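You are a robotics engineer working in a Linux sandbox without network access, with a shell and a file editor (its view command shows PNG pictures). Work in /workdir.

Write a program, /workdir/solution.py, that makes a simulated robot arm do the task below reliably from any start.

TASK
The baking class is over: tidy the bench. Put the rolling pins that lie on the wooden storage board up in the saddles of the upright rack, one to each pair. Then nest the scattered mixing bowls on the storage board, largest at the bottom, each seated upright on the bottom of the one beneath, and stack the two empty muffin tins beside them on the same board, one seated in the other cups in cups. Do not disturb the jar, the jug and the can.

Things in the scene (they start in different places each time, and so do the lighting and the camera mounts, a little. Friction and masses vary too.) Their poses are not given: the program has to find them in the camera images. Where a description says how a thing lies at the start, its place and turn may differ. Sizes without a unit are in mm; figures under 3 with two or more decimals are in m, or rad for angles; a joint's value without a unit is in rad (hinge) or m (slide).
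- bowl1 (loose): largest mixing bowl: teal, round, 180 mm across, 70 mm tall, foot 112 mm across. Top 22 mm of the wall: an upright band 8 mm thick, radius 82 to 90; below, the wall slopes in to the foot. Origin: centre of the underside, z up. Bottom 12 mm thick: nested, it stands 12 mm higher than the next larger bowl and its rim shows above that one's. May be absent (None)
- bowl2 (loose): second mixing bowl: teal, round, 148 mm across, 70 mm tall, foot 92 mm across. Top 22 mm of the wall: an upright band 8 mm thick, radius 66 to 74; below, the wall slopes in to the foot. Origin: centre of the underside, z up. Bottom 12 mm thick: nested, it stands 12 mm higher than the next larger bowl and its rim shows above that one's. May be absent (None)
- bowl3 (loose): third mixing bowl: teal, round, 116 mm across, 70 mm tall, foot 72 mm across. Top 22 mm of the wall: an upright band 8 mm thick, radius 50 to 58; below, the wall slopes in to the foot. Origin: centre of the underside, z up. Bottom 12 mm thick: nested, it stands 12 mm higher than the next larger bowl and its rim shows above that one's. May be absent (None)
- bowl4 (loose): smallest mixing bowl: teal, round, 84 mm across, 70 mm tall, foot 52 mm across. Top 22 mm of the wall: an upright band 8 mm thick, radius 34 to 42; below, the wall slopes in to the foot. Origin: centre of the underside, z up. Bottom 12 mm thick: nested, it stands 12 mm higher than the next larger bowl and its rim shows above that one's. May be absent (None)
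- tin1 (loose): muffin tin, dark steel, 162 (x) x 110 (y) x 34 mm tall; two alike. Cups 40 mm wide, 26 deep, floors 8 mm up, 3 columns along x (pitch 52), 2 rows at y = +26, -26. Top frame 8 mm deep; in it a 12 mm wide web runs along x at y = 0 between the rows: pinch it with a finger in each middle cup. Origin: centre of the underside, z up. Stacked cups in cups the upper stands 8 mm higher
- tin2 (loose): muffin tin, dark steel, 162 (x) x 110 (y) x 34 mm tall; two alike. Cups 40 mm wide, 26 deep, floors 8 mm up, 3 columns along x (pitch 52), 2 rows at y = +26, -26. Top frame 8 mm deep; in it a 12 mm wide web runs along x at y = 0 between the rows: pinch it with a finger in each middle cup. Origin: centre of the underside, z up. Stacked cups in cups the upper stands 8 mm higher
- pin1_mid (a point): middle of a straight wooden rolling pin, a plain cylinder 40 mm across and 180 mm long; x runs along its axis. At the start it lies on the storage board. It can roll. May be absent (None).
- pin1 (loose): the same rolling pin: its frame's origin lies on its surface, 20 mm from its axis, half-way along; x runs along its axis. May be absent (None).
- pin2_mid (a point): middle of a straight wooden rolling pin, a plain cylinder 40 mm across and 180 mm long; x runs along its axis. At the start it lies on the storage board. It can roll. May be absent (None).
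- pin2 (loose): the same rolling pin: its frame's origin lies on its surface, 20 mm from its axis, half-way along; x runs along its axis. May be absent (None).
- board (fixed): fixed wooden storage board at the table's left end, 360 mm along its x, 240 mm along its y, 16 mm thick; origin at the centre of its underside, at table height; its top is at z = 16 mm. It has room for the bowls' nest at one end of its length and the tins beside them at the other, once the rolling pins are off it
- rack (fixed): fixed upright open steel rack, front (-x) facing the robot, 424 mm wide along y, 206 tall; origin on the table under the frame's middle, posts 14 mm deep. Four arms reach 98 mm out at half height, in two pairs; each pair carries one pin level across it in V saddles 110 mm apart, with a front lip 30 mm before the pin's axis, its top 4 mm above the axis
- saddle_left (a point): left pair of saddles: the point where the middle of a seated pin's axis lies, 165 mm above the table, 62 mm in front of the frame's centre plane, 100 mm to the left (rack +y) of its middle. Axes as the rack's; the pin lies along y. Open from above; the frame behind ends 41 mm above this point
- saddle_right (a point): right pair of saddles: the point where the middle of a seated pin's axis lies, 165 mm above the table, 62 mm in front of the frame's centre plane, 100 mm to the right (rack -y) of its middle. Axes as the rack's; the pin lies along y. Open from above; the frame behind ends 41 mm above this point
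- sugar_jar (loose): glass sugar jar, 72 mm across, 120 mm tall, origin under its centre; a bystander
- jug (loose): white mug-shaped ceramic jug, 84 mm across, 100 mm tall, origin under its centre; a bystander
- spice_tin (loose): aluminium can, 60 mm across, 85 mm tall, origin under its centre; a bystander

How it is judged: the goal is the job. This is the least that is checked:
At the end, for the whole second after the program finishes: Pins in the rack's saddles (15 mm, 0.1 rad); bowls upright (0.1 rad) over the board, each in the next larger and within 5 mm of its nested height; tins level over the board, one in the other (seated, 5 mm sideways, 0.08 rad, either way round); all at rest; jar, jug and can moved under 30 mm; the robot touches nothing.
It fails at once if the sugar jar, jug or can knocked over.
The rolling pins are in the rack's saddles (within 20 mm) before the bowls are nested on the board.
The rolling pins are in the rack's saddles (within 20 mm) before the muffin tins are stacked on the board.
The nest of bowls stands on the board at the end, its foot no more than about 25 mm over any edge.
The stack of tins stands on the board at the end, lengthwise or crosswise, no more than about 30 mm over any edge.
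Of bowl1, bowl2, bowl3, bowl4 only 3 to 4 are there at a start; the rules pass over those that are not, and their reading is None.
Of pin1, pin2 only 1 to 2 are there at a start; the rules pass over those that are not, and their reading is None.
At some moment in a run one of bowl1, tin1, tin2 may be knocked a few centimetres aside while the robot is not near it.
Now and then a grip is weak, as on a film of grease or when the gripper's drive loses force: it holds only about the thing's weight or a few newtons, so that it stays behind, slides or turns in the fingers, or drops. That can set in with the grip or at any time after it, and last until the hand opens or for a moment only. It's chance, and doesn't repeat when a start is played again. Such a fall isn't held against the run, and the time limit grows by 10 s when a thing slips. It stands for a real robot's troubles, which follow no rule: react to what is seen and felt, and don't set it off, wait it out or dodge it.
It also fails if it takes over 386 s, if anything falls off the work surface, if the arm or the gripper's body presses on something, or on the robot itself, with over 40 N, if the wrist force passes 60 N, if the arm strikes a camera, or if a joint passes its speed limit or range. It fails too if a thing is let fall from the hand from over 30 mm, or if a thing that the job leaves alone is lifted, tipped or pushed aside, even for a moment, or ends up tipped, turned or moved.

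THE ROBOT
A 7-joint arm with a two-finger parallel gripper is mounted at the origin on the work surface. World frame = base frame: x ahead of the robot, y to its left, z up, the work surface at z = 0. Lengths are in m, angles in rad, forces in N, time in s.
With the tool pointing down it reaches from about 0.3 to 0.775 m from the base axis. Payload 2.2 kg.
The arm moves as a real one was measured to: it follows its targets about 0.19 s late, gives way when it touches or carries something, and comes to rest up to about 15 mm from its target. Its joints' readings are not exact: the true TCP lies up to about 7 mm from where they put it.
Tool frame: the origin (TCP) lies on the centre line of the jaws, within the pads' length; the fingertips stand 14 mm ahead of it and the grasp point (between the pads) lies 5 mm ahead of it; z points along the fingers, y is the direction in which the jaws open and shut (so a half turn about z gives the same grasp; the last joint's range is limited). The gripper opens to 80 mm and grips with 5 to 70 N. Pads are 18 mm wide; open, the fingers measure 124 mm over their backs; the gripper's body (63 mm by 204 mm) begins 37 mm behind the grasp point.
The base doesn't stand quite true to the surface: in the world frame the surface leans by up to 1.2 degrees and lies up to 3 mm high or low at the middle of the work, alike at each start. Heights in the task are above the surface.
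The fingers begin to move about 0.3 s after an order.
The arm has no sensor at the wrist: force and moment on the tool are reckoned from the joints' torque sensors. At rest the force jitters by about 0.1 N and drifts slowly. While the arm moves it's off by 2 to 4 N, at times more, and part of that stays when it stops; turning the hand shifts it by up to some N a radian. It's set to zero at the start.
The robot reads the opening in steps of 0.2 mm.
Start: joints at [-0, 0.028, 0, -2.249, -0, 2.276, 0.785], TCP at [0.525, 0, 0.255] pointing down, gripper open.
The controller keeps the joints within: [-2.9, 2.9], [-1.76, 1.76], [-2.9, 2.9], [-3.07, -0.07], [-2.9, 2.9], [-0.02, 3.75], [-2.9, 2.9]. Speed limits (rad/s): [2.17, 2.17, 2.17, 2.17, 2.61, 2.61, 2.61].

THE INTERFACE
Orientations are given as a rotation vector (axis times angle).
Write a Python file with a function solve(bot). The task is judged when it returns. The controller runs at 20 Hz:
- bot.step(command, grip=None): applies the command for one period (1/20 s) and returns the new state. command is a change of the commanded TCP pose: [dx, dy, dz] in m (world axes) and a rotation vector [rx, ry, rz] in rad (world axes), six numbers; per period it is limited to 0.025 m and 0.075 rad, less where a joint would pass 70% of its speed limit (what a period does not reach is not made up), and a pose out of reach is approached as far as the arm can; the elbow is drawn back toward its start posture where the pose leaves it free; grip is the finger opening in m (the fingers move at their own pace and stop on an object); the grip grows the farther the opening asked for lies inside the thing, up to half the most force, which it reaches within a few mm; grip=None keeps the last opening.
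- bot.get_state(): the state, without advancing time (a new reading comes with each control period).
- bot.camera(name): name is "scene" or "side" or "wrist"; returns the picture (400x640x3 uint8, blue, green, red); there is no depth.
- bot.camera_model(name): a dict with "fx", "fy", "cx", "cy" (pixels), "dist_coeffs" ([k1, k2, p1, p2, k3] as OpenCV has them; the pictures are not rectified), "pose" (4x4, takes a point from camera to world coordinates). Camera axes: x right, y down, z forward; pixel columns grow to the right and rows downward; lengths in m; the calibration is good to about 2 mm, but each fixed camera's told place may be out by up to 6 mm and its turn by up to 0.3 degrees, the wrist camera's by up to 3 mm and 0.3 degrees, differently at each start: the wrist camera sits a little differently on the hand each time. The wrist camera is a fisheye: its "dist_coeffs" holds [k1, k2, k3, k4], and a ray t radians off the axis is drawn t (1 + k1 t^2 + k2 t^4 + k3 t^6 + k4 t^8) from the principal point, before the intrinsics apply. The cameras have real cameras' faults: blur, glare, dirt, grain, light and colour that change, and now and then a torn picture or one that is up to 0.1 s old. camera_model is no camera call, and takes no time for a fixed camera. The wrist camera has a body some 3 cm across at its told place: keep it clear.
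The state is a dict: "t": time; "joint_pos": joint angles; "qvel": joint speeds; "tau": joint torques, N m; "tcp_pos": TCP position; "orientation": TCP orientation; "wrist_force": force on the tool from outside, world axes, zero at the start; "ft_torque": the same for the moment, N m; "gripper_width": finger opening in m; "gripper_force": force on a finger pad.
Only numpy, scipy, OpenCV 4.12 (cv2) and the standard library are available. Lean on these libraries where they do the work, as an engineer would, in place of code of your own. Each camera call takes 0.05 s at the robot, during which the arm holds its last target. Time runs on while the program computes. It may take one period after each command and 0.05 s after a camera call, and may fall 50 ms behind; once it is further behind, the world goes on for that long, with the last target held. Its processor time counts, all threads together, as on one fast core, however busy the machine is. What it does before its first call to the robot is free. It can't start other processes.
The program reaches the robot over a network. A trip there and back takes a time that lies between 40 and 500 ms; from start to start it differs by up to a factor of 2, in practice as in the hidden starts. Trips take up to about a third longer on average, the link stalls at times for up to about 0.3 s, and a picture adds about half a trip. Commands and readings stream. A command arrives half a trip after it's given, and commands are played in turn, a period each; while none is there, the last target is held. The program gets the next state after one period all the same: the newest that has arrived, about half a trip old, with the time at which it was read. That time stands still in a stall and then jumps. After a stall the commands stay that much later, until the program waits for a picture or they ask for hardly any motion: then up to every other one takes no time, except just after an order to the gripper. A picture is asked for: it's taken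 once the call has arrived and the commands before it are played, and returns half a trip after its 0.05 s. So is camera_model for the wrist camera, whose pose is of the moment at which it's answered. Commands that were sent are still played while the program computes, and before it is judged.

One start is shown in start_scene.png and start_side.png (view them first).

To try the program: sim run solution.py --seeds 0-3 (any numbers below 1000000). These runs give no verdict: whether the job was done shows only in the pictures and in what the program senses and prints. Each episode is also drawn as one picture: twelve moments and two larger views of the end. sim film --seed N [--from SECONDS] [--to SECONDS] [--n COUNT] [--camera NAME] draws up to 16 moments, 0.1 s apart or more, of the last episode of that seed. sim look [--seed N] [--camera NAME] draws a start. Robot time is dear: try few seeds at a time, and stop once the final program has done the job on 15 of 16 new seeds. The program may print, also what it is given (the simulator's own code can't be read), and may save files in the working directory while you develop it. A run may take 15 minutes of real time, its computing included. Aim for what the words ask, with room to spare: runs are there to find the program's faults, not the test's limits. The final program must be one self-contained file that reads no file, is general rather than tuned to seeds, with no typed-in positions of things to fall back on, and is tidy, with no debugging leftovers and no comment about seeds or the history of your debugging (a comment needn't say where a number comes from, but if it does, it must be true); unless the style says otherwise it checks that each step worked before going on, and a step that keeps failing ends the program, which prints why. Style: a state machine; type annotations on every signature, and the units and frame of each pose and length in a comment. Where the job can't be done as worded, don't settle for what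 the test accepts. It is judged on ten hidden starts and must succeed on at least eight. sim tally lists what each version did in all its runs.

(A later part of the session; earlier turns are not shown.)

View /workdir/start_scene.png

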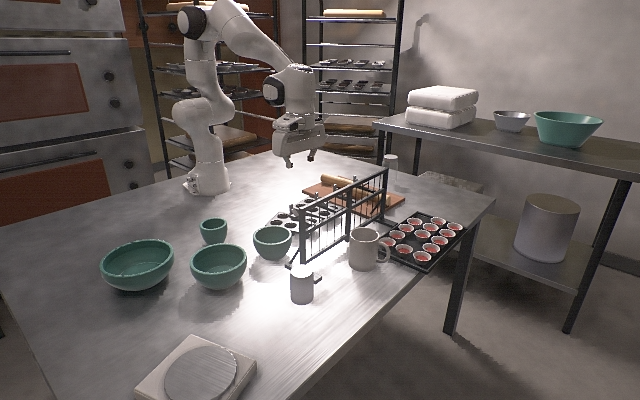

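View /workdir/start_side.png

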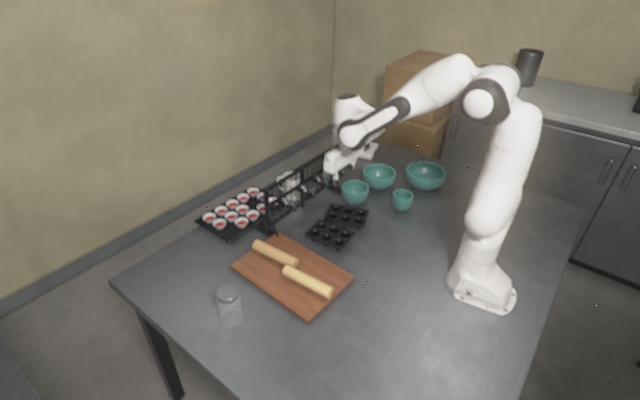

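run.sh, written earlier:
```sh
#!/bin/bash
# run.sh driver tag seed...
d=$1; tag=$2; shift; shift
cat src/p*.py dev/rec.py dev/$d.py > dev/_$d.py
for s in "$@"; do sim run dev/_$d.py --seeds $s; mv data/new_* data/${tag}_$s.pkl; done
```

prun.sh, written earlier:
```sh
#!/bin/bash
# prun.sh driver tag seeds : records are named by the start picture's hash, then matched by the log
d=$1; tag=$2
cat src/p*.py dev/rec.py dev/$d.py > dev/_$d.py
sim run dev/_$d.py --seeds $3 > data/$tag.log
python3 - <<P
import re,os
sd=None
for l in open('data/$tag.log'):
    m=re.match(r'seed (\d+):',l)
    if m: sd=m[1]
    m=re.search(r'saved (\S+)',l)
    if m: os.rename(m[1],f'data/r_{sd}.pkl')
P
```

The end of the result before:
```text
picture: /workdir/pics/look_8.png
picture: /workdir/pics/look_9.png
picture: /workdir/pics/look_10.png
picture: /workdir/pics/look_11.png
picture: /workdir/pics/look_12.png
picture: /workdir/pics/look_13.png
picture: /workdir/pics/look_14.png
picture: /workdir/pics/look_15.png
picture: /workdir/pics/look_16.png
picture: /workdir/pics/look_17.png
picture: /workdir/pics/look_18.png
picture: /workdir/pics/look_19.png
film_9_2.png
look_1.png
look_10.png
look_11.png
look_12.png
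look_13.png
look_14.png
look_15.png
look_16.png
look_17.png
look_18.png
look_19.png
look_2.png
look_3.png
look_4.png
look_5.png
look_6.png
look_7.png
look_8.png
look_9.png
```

```bash
cd /workdir && python3 -c "
import cv2,numpy as np
ims=[cv2.resize(cv2.imread(f'pics/look_{i}.png'),(560,350),interpolation=cv2.INTER_AREA) for i in range(8,20)]
for k,i in enumerate(ims): cv2.putText(i,str(k+6),(5,25),0,0.8,(0,255,255),2)
cv2.imwrite('m.png',np.vstack([np.hstack(ims[r*3:r*3+3]) for r in range(4)]))"
```

View /workdir/m.png

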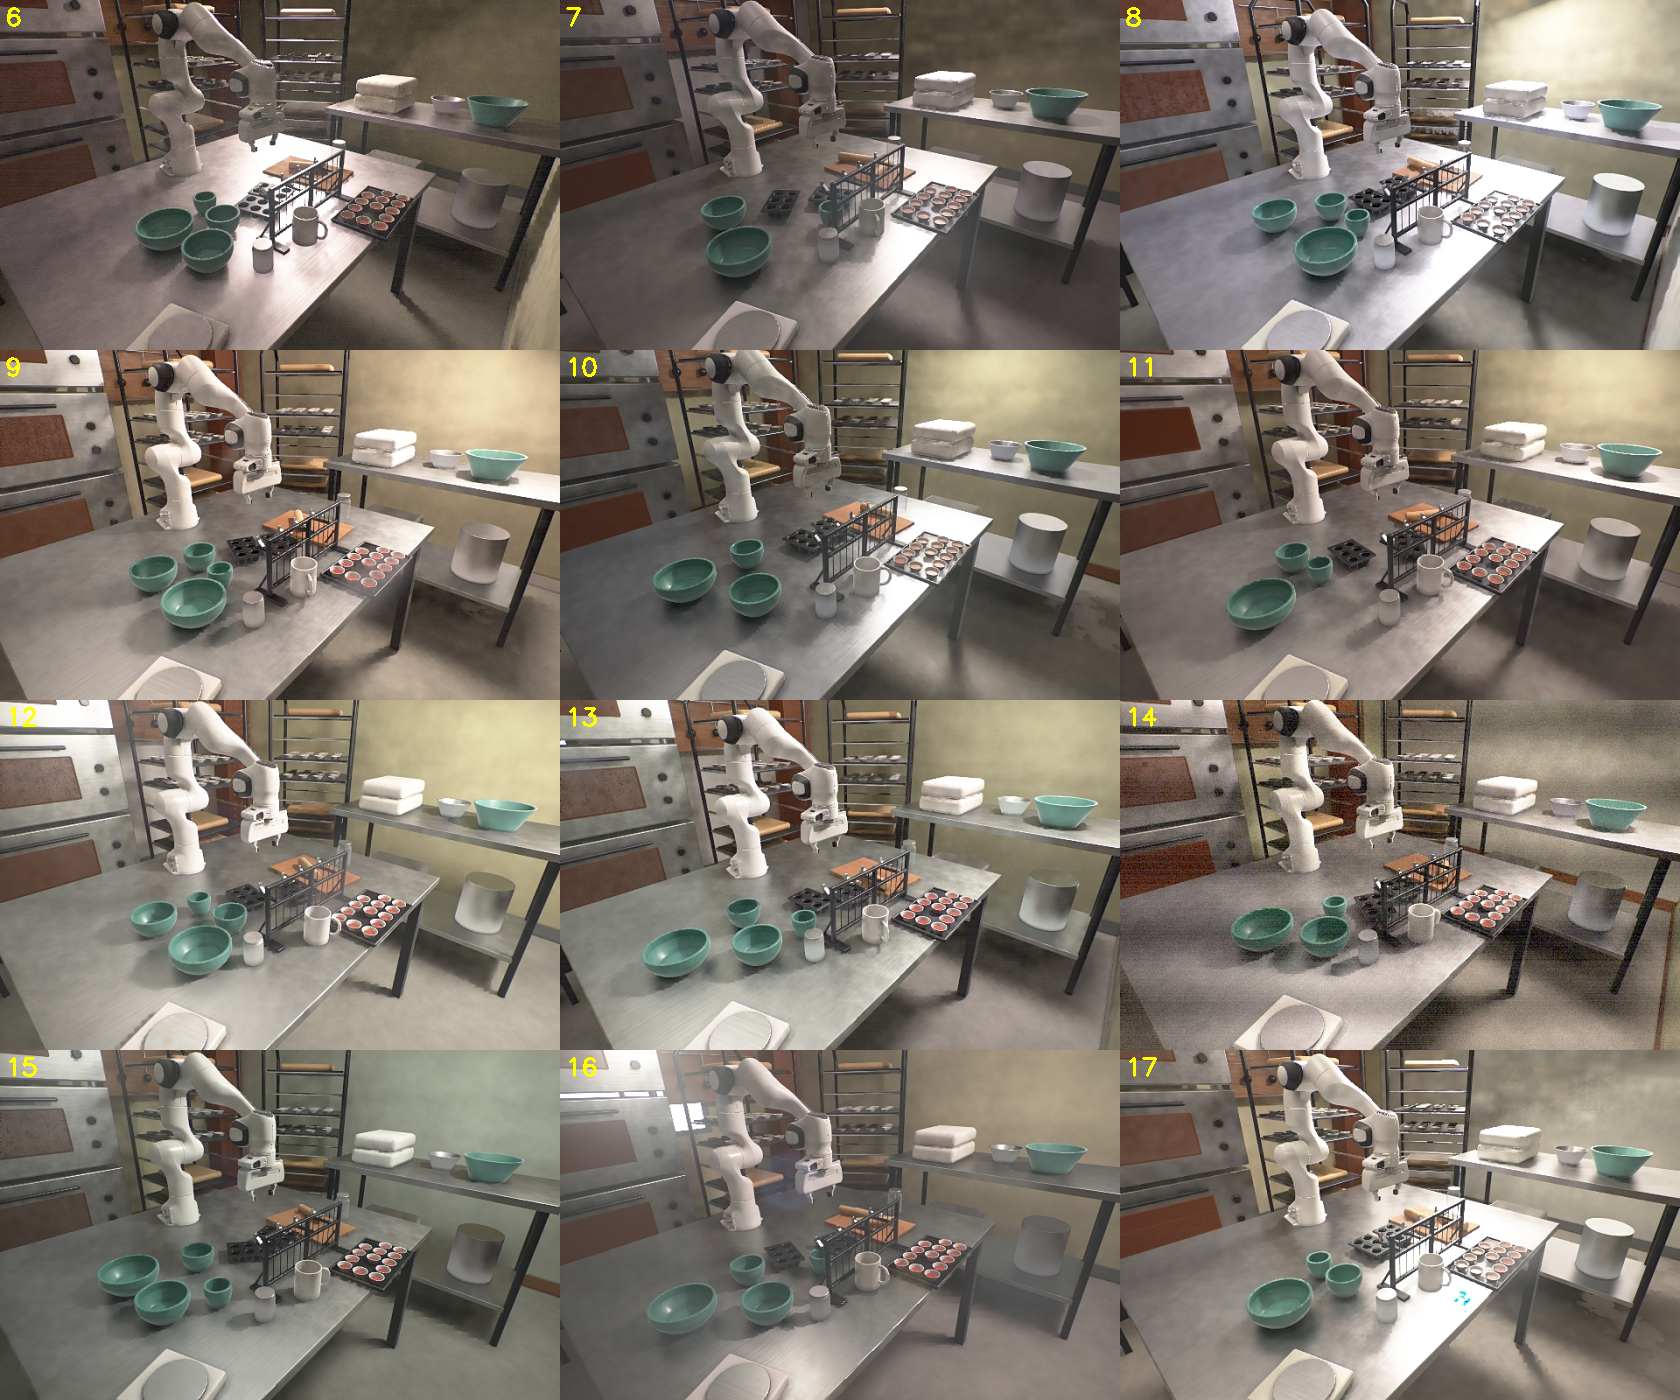

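```bash
cd /workdir && python3 -c "
import cv2,numpy as np
ims=[cv2.resize(cv2.imread(f'pics/look_{i}.png')[140:250,270:440],None,fx=2.5,fy=2.5,interpolation=cv2.INTER_CUBIC) for i in range(8,20)]
for k,i in enumerate(ims): cv2.putText(i,str(k+6),(5,25),0,0.8,(0,255,255),2)
cv2.imwrite('m.png',np.vstack([np.hstack(ims[r*4:r*4+4]) for r in range(3)]))"
```

View /workdir/m.png

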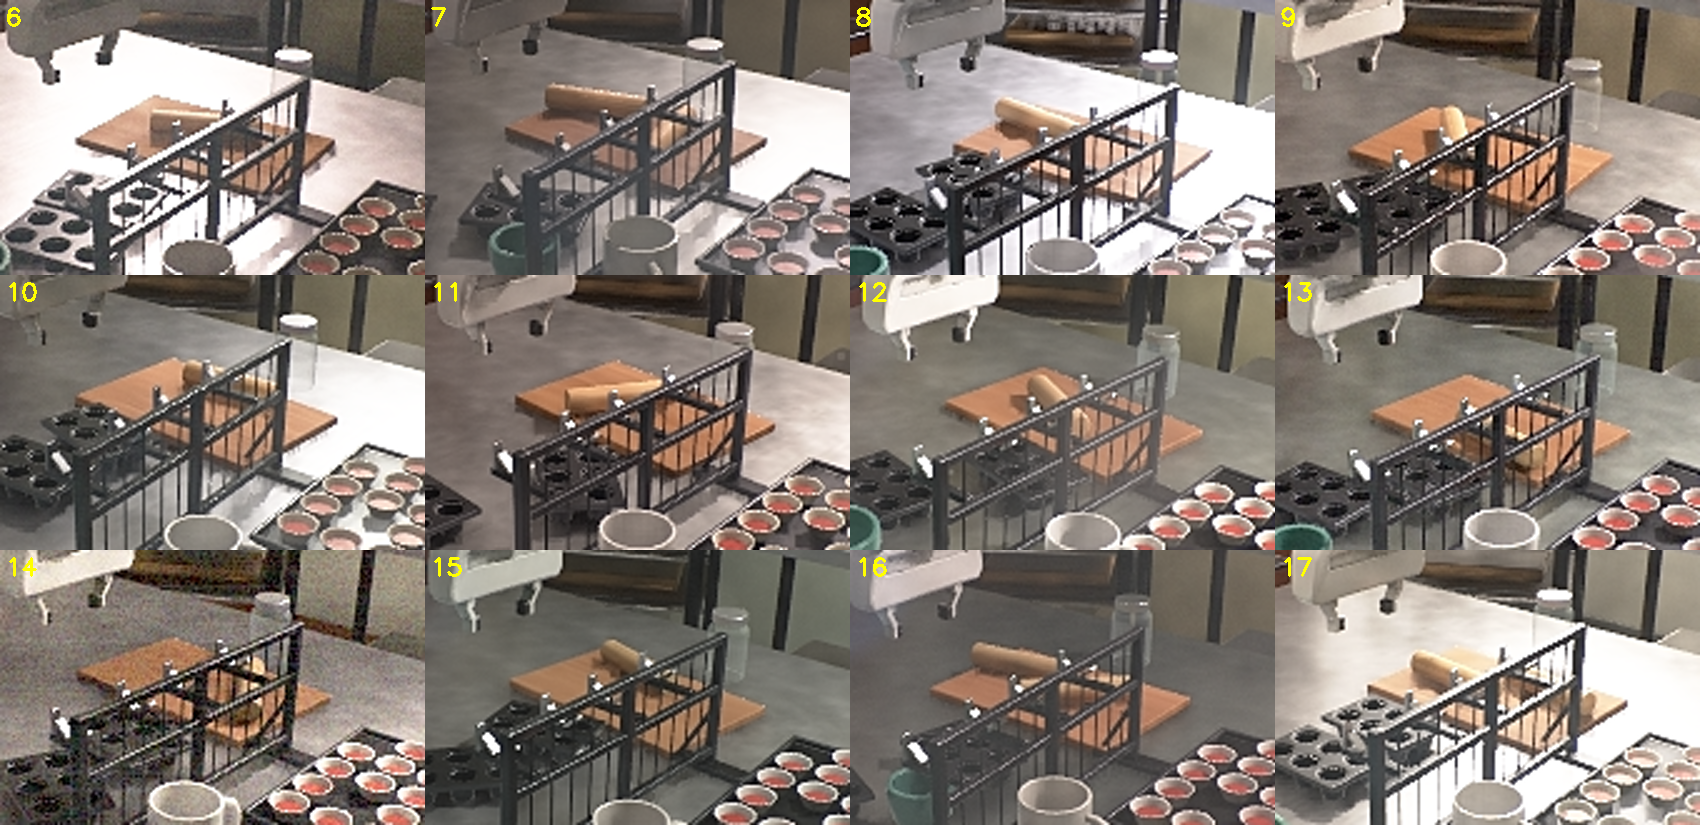

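```bash
cd /workdir && export OMP_NUM_THREADS=1 OPENBLAS_NUM_THREADS=1; dev/prun.sh full f3 6-7; cat data/f3.log
```

```text
seed 6: ran (244.7 s, 6.06 s of it while the program computed)
  peaks (forces smoothed over 0.04 s; joint_speed as a share of its limit): {'wrist_N': 8.88, 'joint_speed': 0.52}
  printed:
       14.2 fingers  (0.6,1.1,-1.9) yaw -0.000 tilt 0.000 q 0.70 s 6.00
       14.2 found pin (470.6,356.4,36.3) yaw 0.500 tilt 0.000 q 0.85 s 2.00
       14.2 found tin (543.6,-48.5,0.5) yaw 0.239 tilt 0.000 q 0.82 s 2.00
       14.2 found tin (502.4,67.5,0.0) yaw 0.257 tilt 0.000 q 0.79 s 2.00
       14.2 found 84 mm  (389.2,-175.6,0.0) yaw 0.000 tilt 0.000 q 0.89 s 1.73
       14.2 found 148 mm (624.7,-341.5,0.1) yaw 0.000 tilt 0.000 q 0.87 s 1.38
       14.2 found 180 mm (431.6,-361.8,-0.5) yaw 0.000 tilt 0.000 q 0.86 s 1.84
       14.2 found 116 mm (529.7,-206.9,-0.2) yaw -0.000 tilt 0.000 q 0.85 s 2.00
       14.2 byst  [519.7 544.0 54.7]
     14.2 s  found pins: 1, bowls: 4, tins: 2
       19.2 measure pin (470.5,355.5,38.0) yaw 0.498 tilt 0.055 q 0.89 s 1.00
       19.2 grip pin [471.2 356.0 41.0 0.1 -0.2 499.4 0.2]
       27.8 closed pin [39.1 35.0 -0.9 0.2 0.6 0.7 2.5 -1.0 -2.9 0.0 0.8]
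       29.3 hold pin (473.7,358.6,50.9) yaw 0.501 tilt 0.011 q 0.81 s 0.31 [-0.0 -0.0 -1.8 -0.0 1.5 -2.9]
       29.3 place pin [647.1 141.0 170.2 5.1 -350.0 1585.3 0.0]
       32.8 hold pin (647.7,144.4,207.9) yaw 1.583 tilt 0.342 q 0.91 s 0.30 [0.3 -0.4 -1.4 0.0 8.9 -0.4]
       36.6 down pin [1.0 0.2 -0.1 0.9 -1.2 0.8 9.2 -8.7 -2.5 1.9 39.1]
       41.1 measure pin (647.3,143.1,168.0) yaw 1.586 tilt 0.018 q 0.86 s 1.00
     41.1 s  the pin is in place
       44.4 measure pin (647.6,143.7,169.4) yaw 1.595 tilt 0.045 q 0.93 s 1.00
       48.5 measure 180 mm (440.7,-317.1,-0.6) yaw 0.000 tilt 0.018 q 0.81 s 0.96
       50.4 measure 180 mm (439.9,-317.1,-0.5) yaw -0.000 tilt 0.011 q 0.83 s 1.00
       50.4 grip 180 mm [365.8 -273.6 66.0 -0.3 0.3 1047.2 0.1]
       58.0 closed 180 mm [8.1 34.2 1.8 -0.8 0.9 -5.6 -4.0 3.3 -5.2 0.2 2.1]
       59.6 hold 180 mm (441.0,-319.4,13.6) yaw -0.009 tilt 0.022 q 0.79 s 0.09 [-0.6 -1.1 0.5 -16.8 8.7 11.6]
       59.6 place 180 mm [486.1 387.0 82.9 -0.0 -0.0 1309.0 0.0]
       65.9 hold 180 mm (569.8,356.6,43.8) yaw 0.246 tilt 0.024 q 0.75 s 0.09 [-0.6 -1.0 0.5 -16.6 8.8 11.6]
       69.5 down 180 mm [0.0 1.0 -0.1 3.4 -7.0 -11.1 -0.1 -5.7 -1.6 1.8 7.9]
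       73.9 measure 180 mm (565.7,361.1,16.6) yaw -0.000 tilt 0.007 q 0.88 s 0.98
     73.9 s  the 180 mm bowl is in place
       77.9 measure 148 mm (624.5,-341.2,0.8) yaw -0.000 tilt 0.002 q 0.86 s 1.00
       77.9 grip 148 mm [557.0 -323.2 73.5 -0.5 -0.1 1309.0 0.1]
       85.1 closed 148 mm [7.7 34.8 0.2 -0.7 1.1 -5.7 2.5 -0.5 -5.1 -0.9 0.9]
       86.5 hold 148 mm (626.7,-343.8,13.6) yaw 0.005 tilt 0.035 q 0.80 s 0.16 [0.2 -1.4 0.6 -5.5 -22.8 -4.3]
       86.5 place 148 mm [498.0 378.9 102.1 -0.0 -0.0 1309.0 0.0]
       92.7 hold 148 mm (566.2,355.4,98.8) yaw 0.005 tilt 0.028 q 0.78 s 0.16 [0.2 -1.5 0.7 2.5 -12.2 -3.6]
       92.7 nest 180 mm (566.5,361.4,16.1) yaw -0.000 tilt 0.000 q 0.83 s 0.40
       97.6 down 148 mm [0.0 -0.4 -0.3 0.7 -5.2 -5.9 1.4 -5.6 -0.9 0.1 7.7]
       101.7 measure 148 mm (564.6,362.6,29.8) yaw -0.000 tilt 0.025 q 0.88 s 1.00
       101.7 nest 180 mm (565.9,361.3,16.6) yaw -0.000 tilt 0.001 q 0.78 s 1.00
    101.7 s  the 148 mm bowl is in place
       105.5 measure 116 mm (534.8,-197.1,0.5) yaw -0.000 tilt 0.012 q 0.86 s 1.00
       105.5 grip 116 mm [496.9 -158.2 73.4 -0.4 0.3 785.4 0.1]
       112.8 closed 116 mm [8.9 35.4 -0.2 -0.5 0.5 -4.7 2.9 2.2 -3.2 0.4 -0.3]
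       114.3 hold 116 mm (539.4,-195.2,14.0) yaw 0.020 tilt 0.009 q 0.55 s 0.38 [1.4 -0.6 1.0 0.5 -1.8 -17.3]
       114.3 place 116 mm [524.4 400.2 113.5 -0.0 -0.0 785.4 0.0]
       119.3 hold 116 mm (565.4,359.9,114.7) yaw 0.022 tilt 0.021 q 0.53 s 0.39 [1.4 -0.8 0.1 8.1 -12.4 -17.3]
       119.3 nest 180 mm (567.0,361.3,16.4) yaw 0.000 tilt 0.001 q 0.79 s 0.53
       124.7 down 116 mm [0.0 -1.6 -2.3 0.9 -4.8 -3.8 0.7 -4.1 -0.5 1.4 8.9]
       128.7 measure 116 mm (564.4,362.7,42.7) yaw -0.000 tilt 0.039 q 0.86 s 1.00
       128.7 nest 180 mm (566.4,361.3,16.6) yaw -0.000 tilt 0.000 q 0.78 s 1.00
    128.7 s  the 116 mm bowl is in place
       132.9 measure 84 mm  (388.7,-177.0,0.0) yaw -0.000 tilt 0.028 q 0.82 s 1.00
       132.9 grip 84 mm  [362.6 -148.4 73.3 -0.4 0.3 785.3 0.0]
       140.0 closed 84 mm  [8.1 33.9 0.1 -0.2 0.2 0.7 -0.7 1.6 -3.3 0.5 0.8]
       141.7 hold 84 mm  (392.3,-174.7,15.2) yaw 0.012 tilt 0.015 q 0.61 s 0.42 [1.3 -0.6 1.2 -3.0 -17.7 -11.5]
       141.7 place 84 mm  [534.8 389.1 125.2 -0.0 -0.0 785.4 0.0]
       147.0 hold 84 mm  (566.3,358.7,127.2) yaw 0.013 tilt 0.029 q 0.62 s 0.42 [1.4 -0.6 1.2 -4.3 -14.5 -12.6]
       147.0 nest 180 mm (566.4,361.7,16.6) yaw -0.000 tilt 0.001 q 0.79 s 0.67
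       152.3 down 84 mm  [0.0 -3.1 -2.3 1.2 -8.2 5.4 1.5 -4.2 -0.4 0.5 8.1]
       156.3 measure 84 mm  (561.5,362.3,55.3) yaw -0.000 tilt 0.045 q 0.77 s 1.00
       156.3 nest 180 mm (566.3,361.4,16.5) yaw 0.000 tilt 0.000 q 0.77 s 1.00
    156.3 s  the 84 mm bowl is in place
       160.5 measure tin (503.1,65.5,0.3) yaw 0.255 tilt 0.013 q 0.80 s 1.00
       160.5 grip tin [502.9 65.8 34.3 -0.3 -0.6 3398.0 0.3]
       166.5 closed tin [11.6 35.0 -0.6 0.5 0.9 2.4 -0.3 -0.4 -1.4 -7.8 1.1]
       168.2 hold tin (504.4,66.8,12.9) yaw -2.883 tilt 0.007 q 0.64 s 0.48 [0.6 0.1 -0.2 3.8 1.1 -2.2]
       168.2 place tin [362.5 338.5 50.6 -0.7 -3.9 1669.0 0.0]
       171.5 hold tin (362.5,337.3,44.4) yaw 1.683 tilt 0.005 q 0.71 s 0.48 [-0.2 -0.2 -0.7 8.5 -6.3 1.5]
       176.4 down tin [0.0 -4.2 -3.5 1.7 -13.0 14.2 0.6 -5.2 -3.3 -2.3 11.6]
       180.3 measure tin (358.7,335.2,16.2) yaw 1.675 tilt 0.014 q 0.83 s 1.00
    180.3 s  the tin is in place
       183.5 measure tin (544.0,-49.9,0.4) yaw 0.238 tilt 0.019 q 0.81 s 1.00
       183.5 grip tin [493.3 -61.7 34.2 -0.4 -0.1 236.9 2.7]
       191.4 closed tin [18.5 33.9 0.2 1.1 -0.1 -1.7 0.4 2.8 -1.8 0.2 0.6]
    192.1 s  GRASP failed: the tin slipped in the fingers
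       197.2 measure tin (540.9,-50.1,0.4) yaw 0.227 tilt 0.017 q 0.80 s 1.00
       197.2 grip tin [490.1 -61.4 34.2 -0.4 -0.1 226.5 2.7]
       204.1 closed tin [18.1 34.0 -0.5 0.3 0.5 -1.1 1.5 0.8 -2.1 -0.2 1.2]
       205.5 hold tin (542.5,-49.2,13.0) yaw 0.222 tilt 0.023 q 0.69 s 0.48 [0.3 -0.7 -0.8 -9.4 -23.7 5.9]
       205.5 place tin [399.4 -61.9 33.6 14.4 -21.0 226.4 1.0]
       207.5 hold tin (449.1,-49.3,49.8) yaw 0.233 tilt 0.011 q 0.66 s 0.48 [0.3 -0.0 -0.2 -0.8 -1.4 -0.1]
       211.0 down tin [1.0 -0.3 0.1 1.1 -0.1 -3.2 0.6 -1.8 1.2 2.2 18.1]
       215.0 measure tin (451.6,-49.7,0.2) yaw 0.225 tilt 0.010 q 0.78 s 1.00
       215.0 grip tin [451.6 -49.5 34.1 -0.4 0.1 224.3 0.1]
       221.9 closed tin [11.6 35.0 -0.4 -0.5 0.5 -1.3 1.0 -0.6 -0.9 1.1 0.1]
       223.6 hold tin (453.7,-49.7,14.3) yaw 0.224 tilt 0.015 q 0.72 s 0.47 [0.1 -0.7 -0.8 -10.5 -2.2 0.3]
       223.6 place tin [359.4 334.8 57.7 1.1 10.7 1674.6 0.0]
       227.4 hold tin (360.0,331.7,64.5) yaw 1.672 tilt 0.021 q 0.66 s 0.48 [0.2 0.2 -0.3 11.1 -2.2 -1.1]
       231.9 down tin [1.0 0.1 0.2 6.2 -5.2 -3.2 -2.6 -7.8 -3.5 2.0 11.6]
       233.0 down tin [0.0 0.6 0.7 6.0 -3.7 -5.4 -2.5 -7.0 -3.5 4.6 11.6]
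       236.9 measure tin (359.6,335.8,24.9) yaw 1.674 tilt 0.019 q 0.83 s 1.00
    236.9 s  the tin is in place
       237.7 measure tin (359.5,335.7,24.8) yaw 1.673 tilt 0.016 q 0.83 s 1.00
       240.0 measure 84 mm  (559.5,363.0,54.8) yaw -0.000 tilt 0.034 q 0.87 s 1.00
       243.2 measure pin (647.6,143.3,170.0) yaw 1.597 tilt 0.047 q 0.91 s 1.00
    243.2 s  the bench is tidy
    saved data/new_1799228159426_46454021.pkl
seed 7: ran (145.28 s, 4.06 s of it while the program computed)
  peaks (forces smoothed over 0.04 s; joint_speed as a share of its limit): {'wrist_N': 2.68, 'joint_speed': 0.53}
  printed:
       14.6 fingers  (0.4,-0.5,-0.1) yaw 0.002 tilt 0.000 q 0.66 s 6.00
       14.6 found pin (562.4,323.5,35.9) yaw 1.814 tilt 0.000 q 0.90 s 2.00
       14.6 found pin (384.1,361.6,36.4) yaw 0.246 tilt 0.000 q 0.85 s 2.00
       14.6 found tin (410.3,-126.8,0.7) yaw 2.179 tilt 0.001 q 0.87 s 1.38
       14.6 found tin (538.0,18.6,0.4) yaw 0.424 tilt 0.000 q 0.78 s 2.00
       14.6 found 148 mm (332.7,-317.7,0.2) yaw -0.000 tilt 0.001 q 0.87 s 1.37
       14.6 found 180 mm (565.1,-408.8,0.1) yaw 0.000 tilt 0.000 q 0.86 s 1.69
       14.6 found 84 mm  (632.4,-97.5,0.1) yaw 0.000 tilt 0.000 q 0.85 s 1.24
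       14.6 byst  [498.5 526.5 55.3]
       14.6 byst  [721.6 -531.8 33.1]
     14.6 s  found pins: 2, bowls: 3, tins: 2
       20.1 measure pin (562.6,323.3,33.4) yaw 1.816 tilt 0.045 q 0.94 s 1.00
       20.1 grip pin [562.4 323.7 41.0 -0.2 -0.1 1816.1 0.0]
       26.9 closed pin [39.1 35.0 -0.4 0.0 0.8 4.6 3.4 1.8 -4.0 0.4 -0.4]
       28.5 hold pin (564.8,325.2,50.5) yaw 1.821 tilt 0.019 q 0.74 s 0.39 [-0.2 -0.5 -1.4 0.2 8.9 -2.6]
       28.5 place pin [644.2 136.4 170.4 7.2 -349.9 1591.4 0.0]
       32.1 hold pin (647.3,136.7,207.0) yaw 1.594 tilt 0.341 q 0.87 s 0.39 [-0.2 -0.4 -1.3 0.2 2.3 -1.8]
       36.6 down pin [0.0 -1.3 -1.1 1.9 -1.7 -6.3 -2.0 -3.6 0.5 -0.1 39.1]
       41.2 measure pin (646.1,135.4,166.3) yaw 1.592 tilt 0.016 q 0.89 s 1.00
     41.2 s  the pin is in place
       44.9 measure pin (386.1,362.3,36.5) yaw 0.247 tilt 0.023 q 0.90 s 1.00
       44.9 grip pin [385.7 362.2 40.9 -0.0 0.1 3389.0 0.2]
       51.9 closed pin [39.1 35.0 -0.1 -0.2 0.2 -5.7 -4.6 -6.8 -3.9 -2.6 1.4]
       53.5 hold pin (387.3,363.2,51.3) yaw -2.896 tilt 0.005 q 0.75 s 0.34 [0.6 -0.4 -1.6 0.0 14.0 -6.4]
       53.5 place pin [648.5 -63.5 169.9 7.2 -349.9 1591.4 0.0]
       58.5 hold pin (649.4,-59.2,216.3) yaw 1.598 tilt 0.356 q 0.86 s 0.32 [0.9 -0.3 -2.0 -0.0 -2.7 -6.2]
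       64.2 down pin [0.0 -3.4 0.8 3.2 5.6 2.7 -0.5 -2.0 1.2 0.1 39.1]
       68.9 measure pin (649.3,-61.6,167.1) yaw 1.591 tilt 0.008 q 0.94 s 1.00
     68.9 s  the pin is in place
       72.1 measure pin (646.5,135.9,167.0) yaw 1.593 tilt 0.002 q 0.96 s 1.00
       72.1 measure pin (648.4,-57.7,175.4) yaw 1.593 tilt 0.005 q 0.84 s 0.84
       76.2 measure 180 mm (565.5,-408.3,0.3) yaw -0.000 tilt 0.004 q 0.88 s 1.00
       76.2 grip 180 mm [504.8 -347.3 66.3 -0.4 0.1 785.4 0.0]
       83.4 closed 180 mm [7.9 34.6 1.1 -1.7 2.0 -8.5 -0.9 -1.0 -2.1 1.6 1.5]
       84.8 hold 180 mm (569.6,-408.2,5.3) yaw 0.018 tilt 0.008 q 0.51 s 0.12 [0.9 -0.3 5.9 5.4 -1.2 -17.7]
       84.8 place 180 mm [501.3 379.6 84.0 -0.0 -0.0 1047.2 0.0]
       91.4 hold 180 mm (577.3,331.7,83.4) yaw 0.277 tilt 0.022 q 0.57 s 0.12 [1.1 -0.1 5.6 3.0 5.6 -21.3]
       96.1 down 180 mm [0.0 -0.2 0.8 3.2 -5.2 -5.9 2.6 -3.5 1.5 2.0 7.9]
       100.2 measure 180 mm (575.0,341.0,17.0) yaw 0.000 tilt 0.013 q 0.92 s 0.97
    100.2 s  the 180 mm bowl is in place
       104.3 measure 148 mm (332.8,-317.2,0.3) yaw -0.000 tilt 0.011 q 0.90 s 1.00
       104.3 grip 148 mm [298.4 -256.3 73.5 -0.4 0.6 523.6 0.0]
       111.1 closed 148 mm [8.9 36.2 0.5 -0.2 0.4 0.3 -2.2 0.0 -1.2 0.8 0.5]
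       112.7 hold 148 mm (335.4,-317.2,9.3) yaw 0.018 tilt 0.025 q 0.43 s 0.21 [1.0 -0.8 6.6 -9.9 -23.9 -16.6]
       112.7 place 148 mm [514.3 376.9 101.4 -0.0 -0.0 1047.2 0.0]
       118.4 hold 148 mm (577.0,336.6,91.9) yaw 0.528 tilt 0.042 q 0.41 s 0.22 [1.0 -0.7 6.7 -8.3 -24.1 -16.5]
       118.4 nest 180 mm (574.9,342.7,16.2) yaw 0.000 tilt 0.000 q 0.82 s 0.39
       123.7 down 148 mm [0.0 -2.4 -1.7 1.5 -8.3 0.3 0.7 -2.4 1.2 0.4 8.9]
       127.8 measure 148 mm (574.7,343.8,30.2) yaw 0.000 tilt 0.016 q 0.93 s 1.00
       127.8 nest 180 mm (574.6,341.5,17.3) yaw 0.000 tilt 0.001 q 0.92 s 1.00
    127.8 s  the 148 mm bowl is in place
       131.0 measure 84 mm  (633.3,-97.7,1.6) yaw -0.000 tilt 0.008 q 0.86 s 0.43
    131.0 s  LOCATE failed: there is no room to grip the 84 mm bowl
       134.0 measure 84 mm  (633.3,-97.6,1.1) yaw -0.000 tilt 0.009 q 0.86 s 0.44
    134.0 s  LOCATE failed: there is no room to grip the 84 mm bowl
       137.2 measure 84 mm  (633.2,-97.6,1.8) yaw -0.000 tilt 0.010 q 0.86 s 0.44
    137.2 s  LOCATE failed: there is no room to grip the 84 mm bowl
       140.4 measure 84 mm  (633.2,-97.4,2.2) yaw -0.000 tilt 0.008 q 0.86 s 0.44
    140.4 s  LOCATE failed: there is no room to grip the 84 mm bowl
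       143.7 measure 84 mm  (633.3,-97.2,1.5) yaw -0.000 tilt 0.006 q 0.85 s 0.44
    143.7 s  LOCATE failed: there is no room to grip the 84 mm bowl
    143.7 s  giving up, as that keeps failing
    saved data/new_1799228058431_82879484.pkl
seed 6 drawn, picture: /workdir/pics/film_17_6.png
seed 7 drawn, picture: /workdir/pics/film_17_7.png
2 run
```

View /workdir/pics/film_17_6.png

View /workdir/pics/film_17_7.png

```bash
cd /workdir && cat dev/notes.py dev/lib.py dev/tr.py
```

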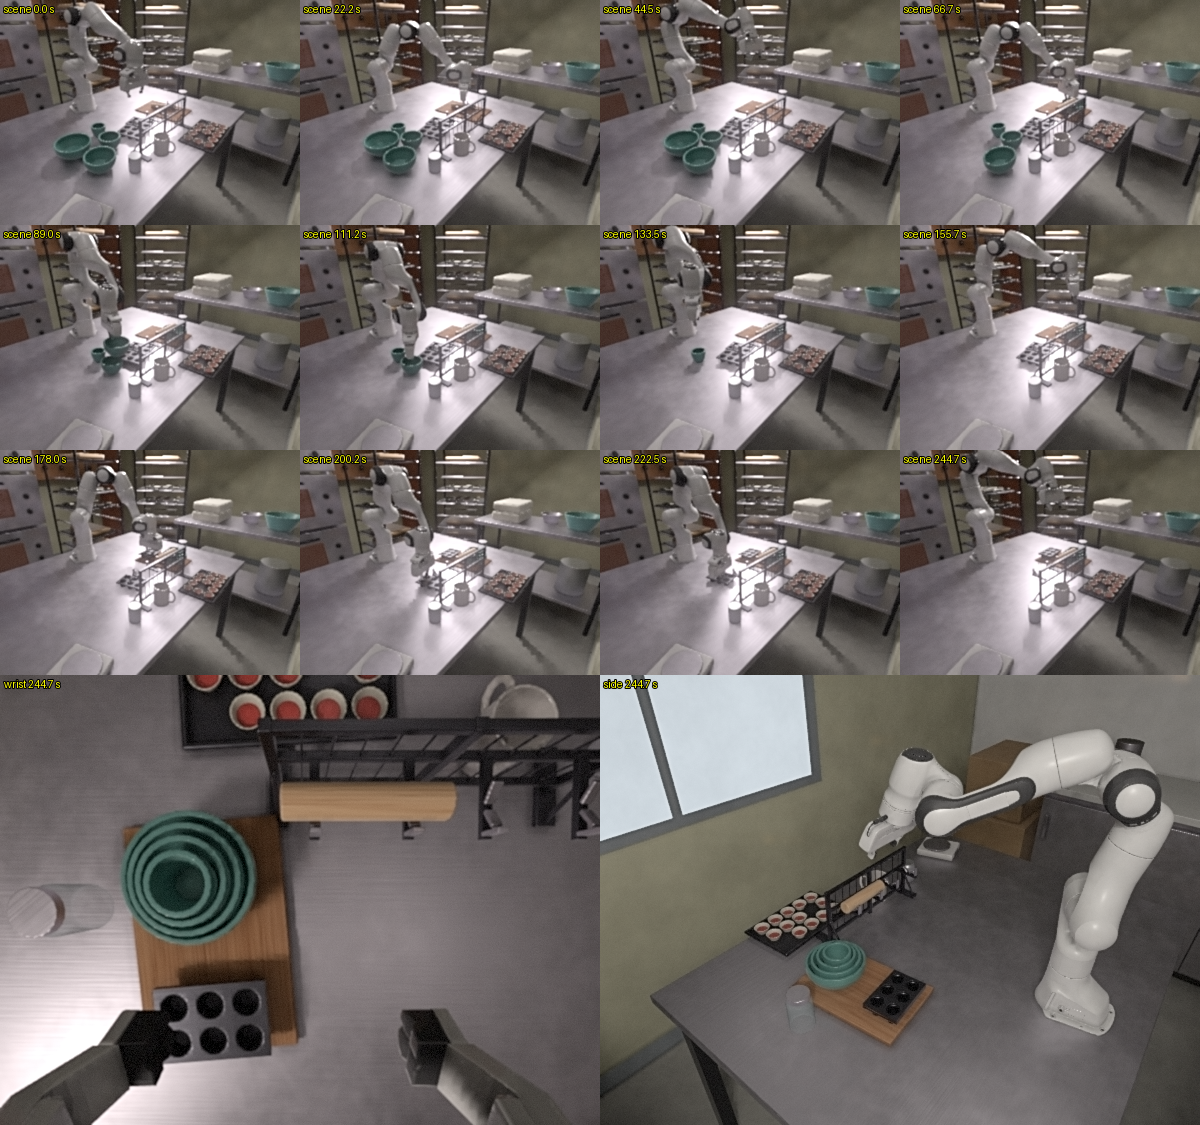

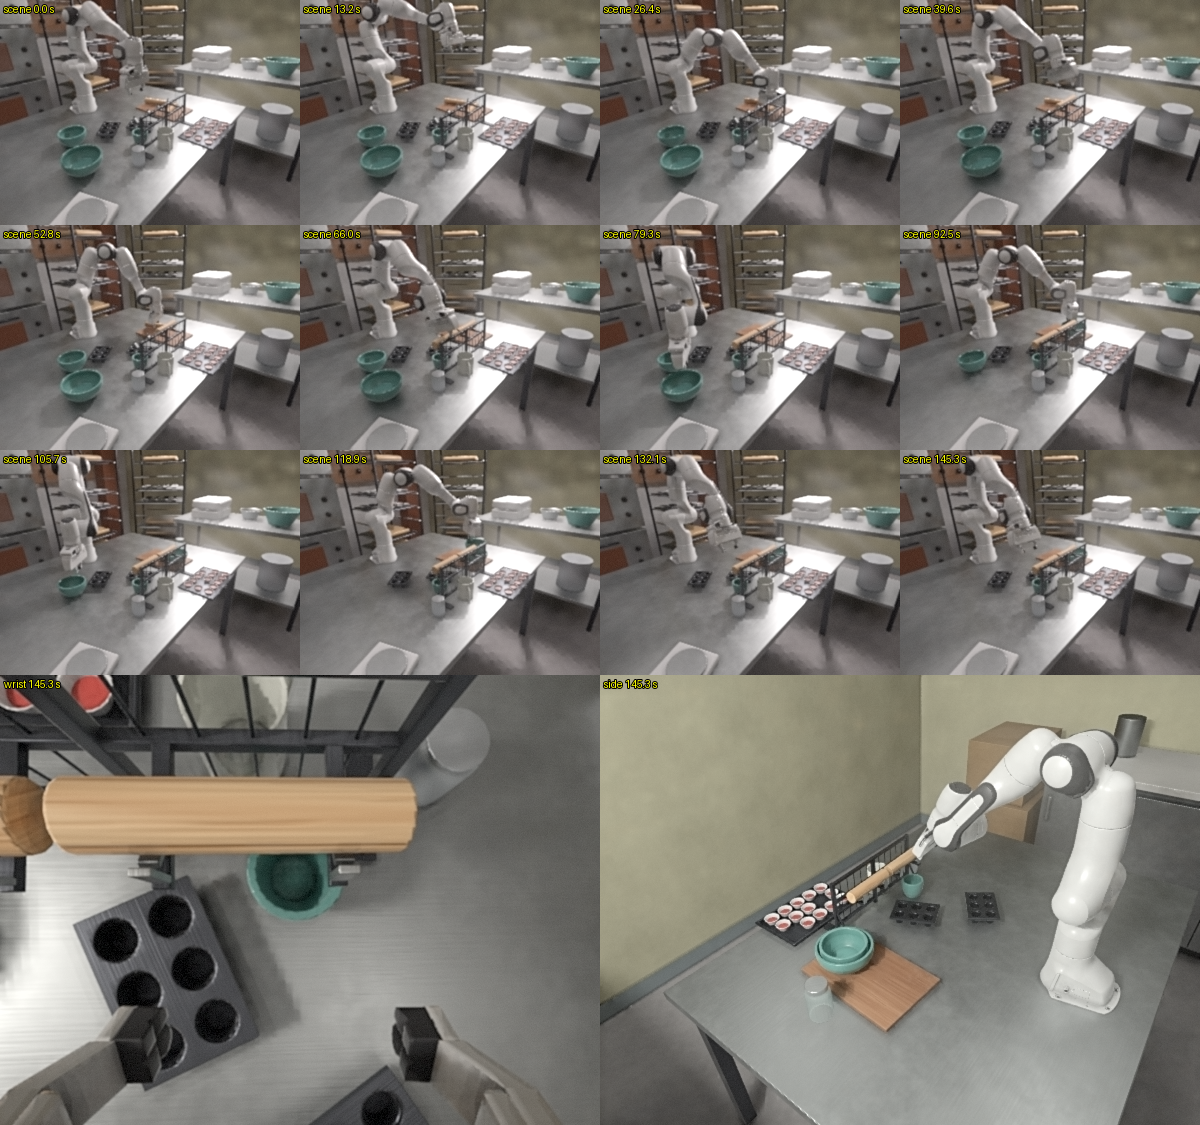

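```text
from lib import *
d=pickle.load(open(sys.argv[1],'rb'));L=Lens(d['models']['wrist'][0]);ims=[]
a,b=(float(sys.argv[2]),float(sys.argv[3])) if len(sys.argv)>3 else (0,999)
for n in d['extra']['notes']:
    if not a<=n['t']<=b or (len(sys.argv)>4 and n['tag'] not in sys.argv[4:]): continue
    v=View(d['shots'][n['shot']]['im'],L,n['cam']);v.usable=np.unpackbits(n['usable']).reshape(560,900)
    th=Thing('',Kind[n['kind']],n['start'],n['radius'])
    im=draw(v,[] if n['pose'] is None else [(th.shape,n['pose'])])[50:510,60:840];im=cv2.resize(im,(624,368),interpolation=cv2.INTER_AREA)
    cv2.putText(im,f"{n['t']:.1f} {n['tag']}",(5,20),0,.7,(0,255,255),2);ims.append(im)
mont(ims[:15],3)
import pickle,glob,sys,time,types
src=''.join(open(f).read() for f in sorted(glob.glob('/workdir/src/p*.py')))
exec(compile(src,'sol','exec'),globals())
from mont import mont
np.set_printoptions(precision=4,suppress=True,linewidth=220)
LENS={}
def mkview(s,mount=None):
    if s['c'] not in LENS: LENS[s['c']]=Lens(s['m'])
    pose=np.array(s['m']['pose'])
    T=make_pose(s['s']['tcp_pos'],s['s']['orientation'])
    if mount is not None and s['c']=='wrist': pose=shifted(pose,T[:3,:3]@mount)
    v=View(s['im'],LENS[s['c']],pose); v.tool=T
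    if s['c']=='wrist':
        w=s['s']['gripper_width']/2
        v=v.without(transform(T,f) for f in finger_points(2*w,.003))
    return v
def draw(v,items):
    im=(255*(v.image/np.percentile(v.image,98)).clip(0,1)**0.6).astype(np.uint8)
    im[v.usable==0]//=2
    for shape,pose in items:
        o=shape(transform(np.linalg.inv(pose),v.pose[:3,3]))
        for p in v.project(transform(pose,o[:,:3])):
            if abs(p).max()<2000: cv2.circle(im,(int(p[0]*16),int(p[1]*16)),12,(0,0,255),-1,cv2.LINE_AA,4)
    return im
def ps(f):
    p=f.pose; return f'({p[0,3]*1e3:.1f},{p[1,3]*1e3:.1f},{p[2,3]*1e3:.1f}) yaw {yaw_of(p):.3f} n({p[0,2]:.3f},{p[1,2]:.3f}) q {f.quality:.2f} s {f.seen:.2f}'
DH=[(0,.333,0),(0,0,-np.pi/2),(0,.316,np.pi/2),(.0825,0,np.pi/2),(-.0825,.384,-np.pi/2),(0,0,np.pi/2),(.088,0,np.pi/2)]
def fk(q,all=False):
    T=np.eye(4);Ts=[]
    for (a,d,al),t in zip(DH,q):
        ca,sa,c,s=np.cos(al),np.sin(al),np.cos(t),np.sin(t)
        T=T@np.array([[c,-s,0,a],[s*ca,c*ca,-sa,-d*sa],[s*sa,c*sa,ca,d*ca],[0,0,0,1]]);Ts.append(T)
    T=T@flat_pose((0,0,.107+.0986),-np.pi/4)
    return (T,Ts) if all else T
def jac(q):
    T,Ts=fk(q,True)
    return np.array([np.r_[np.cross(t[:3,2],T[:3,3]-t[:3,3]),t[:3,2]] for t in Ts]).T
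TINOL=np.vstack([rectangle(TIN_HALF,TIN_HEIGHT)]+[ring(CUP_RADIUS,TIN_HEIGHT,c,32) for c in CUPS])
def loadrec(f):
    d=pickle.load(open(f,'rb'));out=[]
    for s in d['shots']:
        m,st=d['models'][s['c']];m=dict(m)
        if s['c']=='wrist': m['pose']=fk(s['s']['joint_pos'])@np.linalg.inv(fk(st['joint_pos']))@m['pose']
        out.append(dict(s,m=m))
    return out
def allshots(sd):
    shots=pickle.load(open(f'data/sv_{sd}.pkl','rb'))[1]
    if sd<2: shots=shots+pickle.load(open(sorted(glob.glob('data/survey*'))[sd],'rb'))[1]
    for f in glob.glob(f'data/cal_{sd}.pkl'): shots=shots+loadrec(f)
    return shots
def fingerfit(shots):
    vs=[]
    for s in shots:
        v=mkview(s);v.pose=np.linalg.inv(v.tool)@v.pose;v.usable=LENS['wrist'].covered.copy();vs.append(v)
    return refine(vs,finger_shape,np.eye(4),(.003,.003,1e-5,.003),16),vs
def calviews(sd):
    shots=allshots(sd);ws=[s for s in shots if s['c']=='wrist']
    ff,_=fingerfit(ws[:4]);out={'wrist':[],'side':[],'scene':[]}
    for s in shots:
        v=mkview(s)
        if s['c']=='wrist': v.pose=tool_pose(s['s']['joint_pos']+JOINT_OFFSETS)@np.linalg.inv(ff.pose)@np.linalg.inv(v.tool)@v.pose
        else: v.pose=BASE@v.pose
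        out[s['c']].append(v)
    return out
def tool_pose(q): return kinematics(q)[0]
def dbg(*a): pass
VERBOSE=False
from lib import *
d=pickle.load(open(sys.argv[1],'rb'));L=d['log']
for a,b in zip(sys.argv[2::2],sys.argv[3::2]):
  print()
  for k,(g,o,s) in enumerate(L):
    if float(a)<=s['t']<=float(b) and g is not None and k%2==0:
        P=tool_pose(s['joint_pos']+JOINT_OFFSETS)
        print(f"{s['t']:.2f} z {P[2,3]*1e3:.1f}",(difference(P,g[0])*1e3).round(1),(g[1][:3]*1e3).round(1),s['wrist_force'].round(1),s['ft_torque'].round(2),f"{o*1e3:.0f} {s['gripper_width']*1e3:.1f} {s['gripper_force']:.0f}")
```

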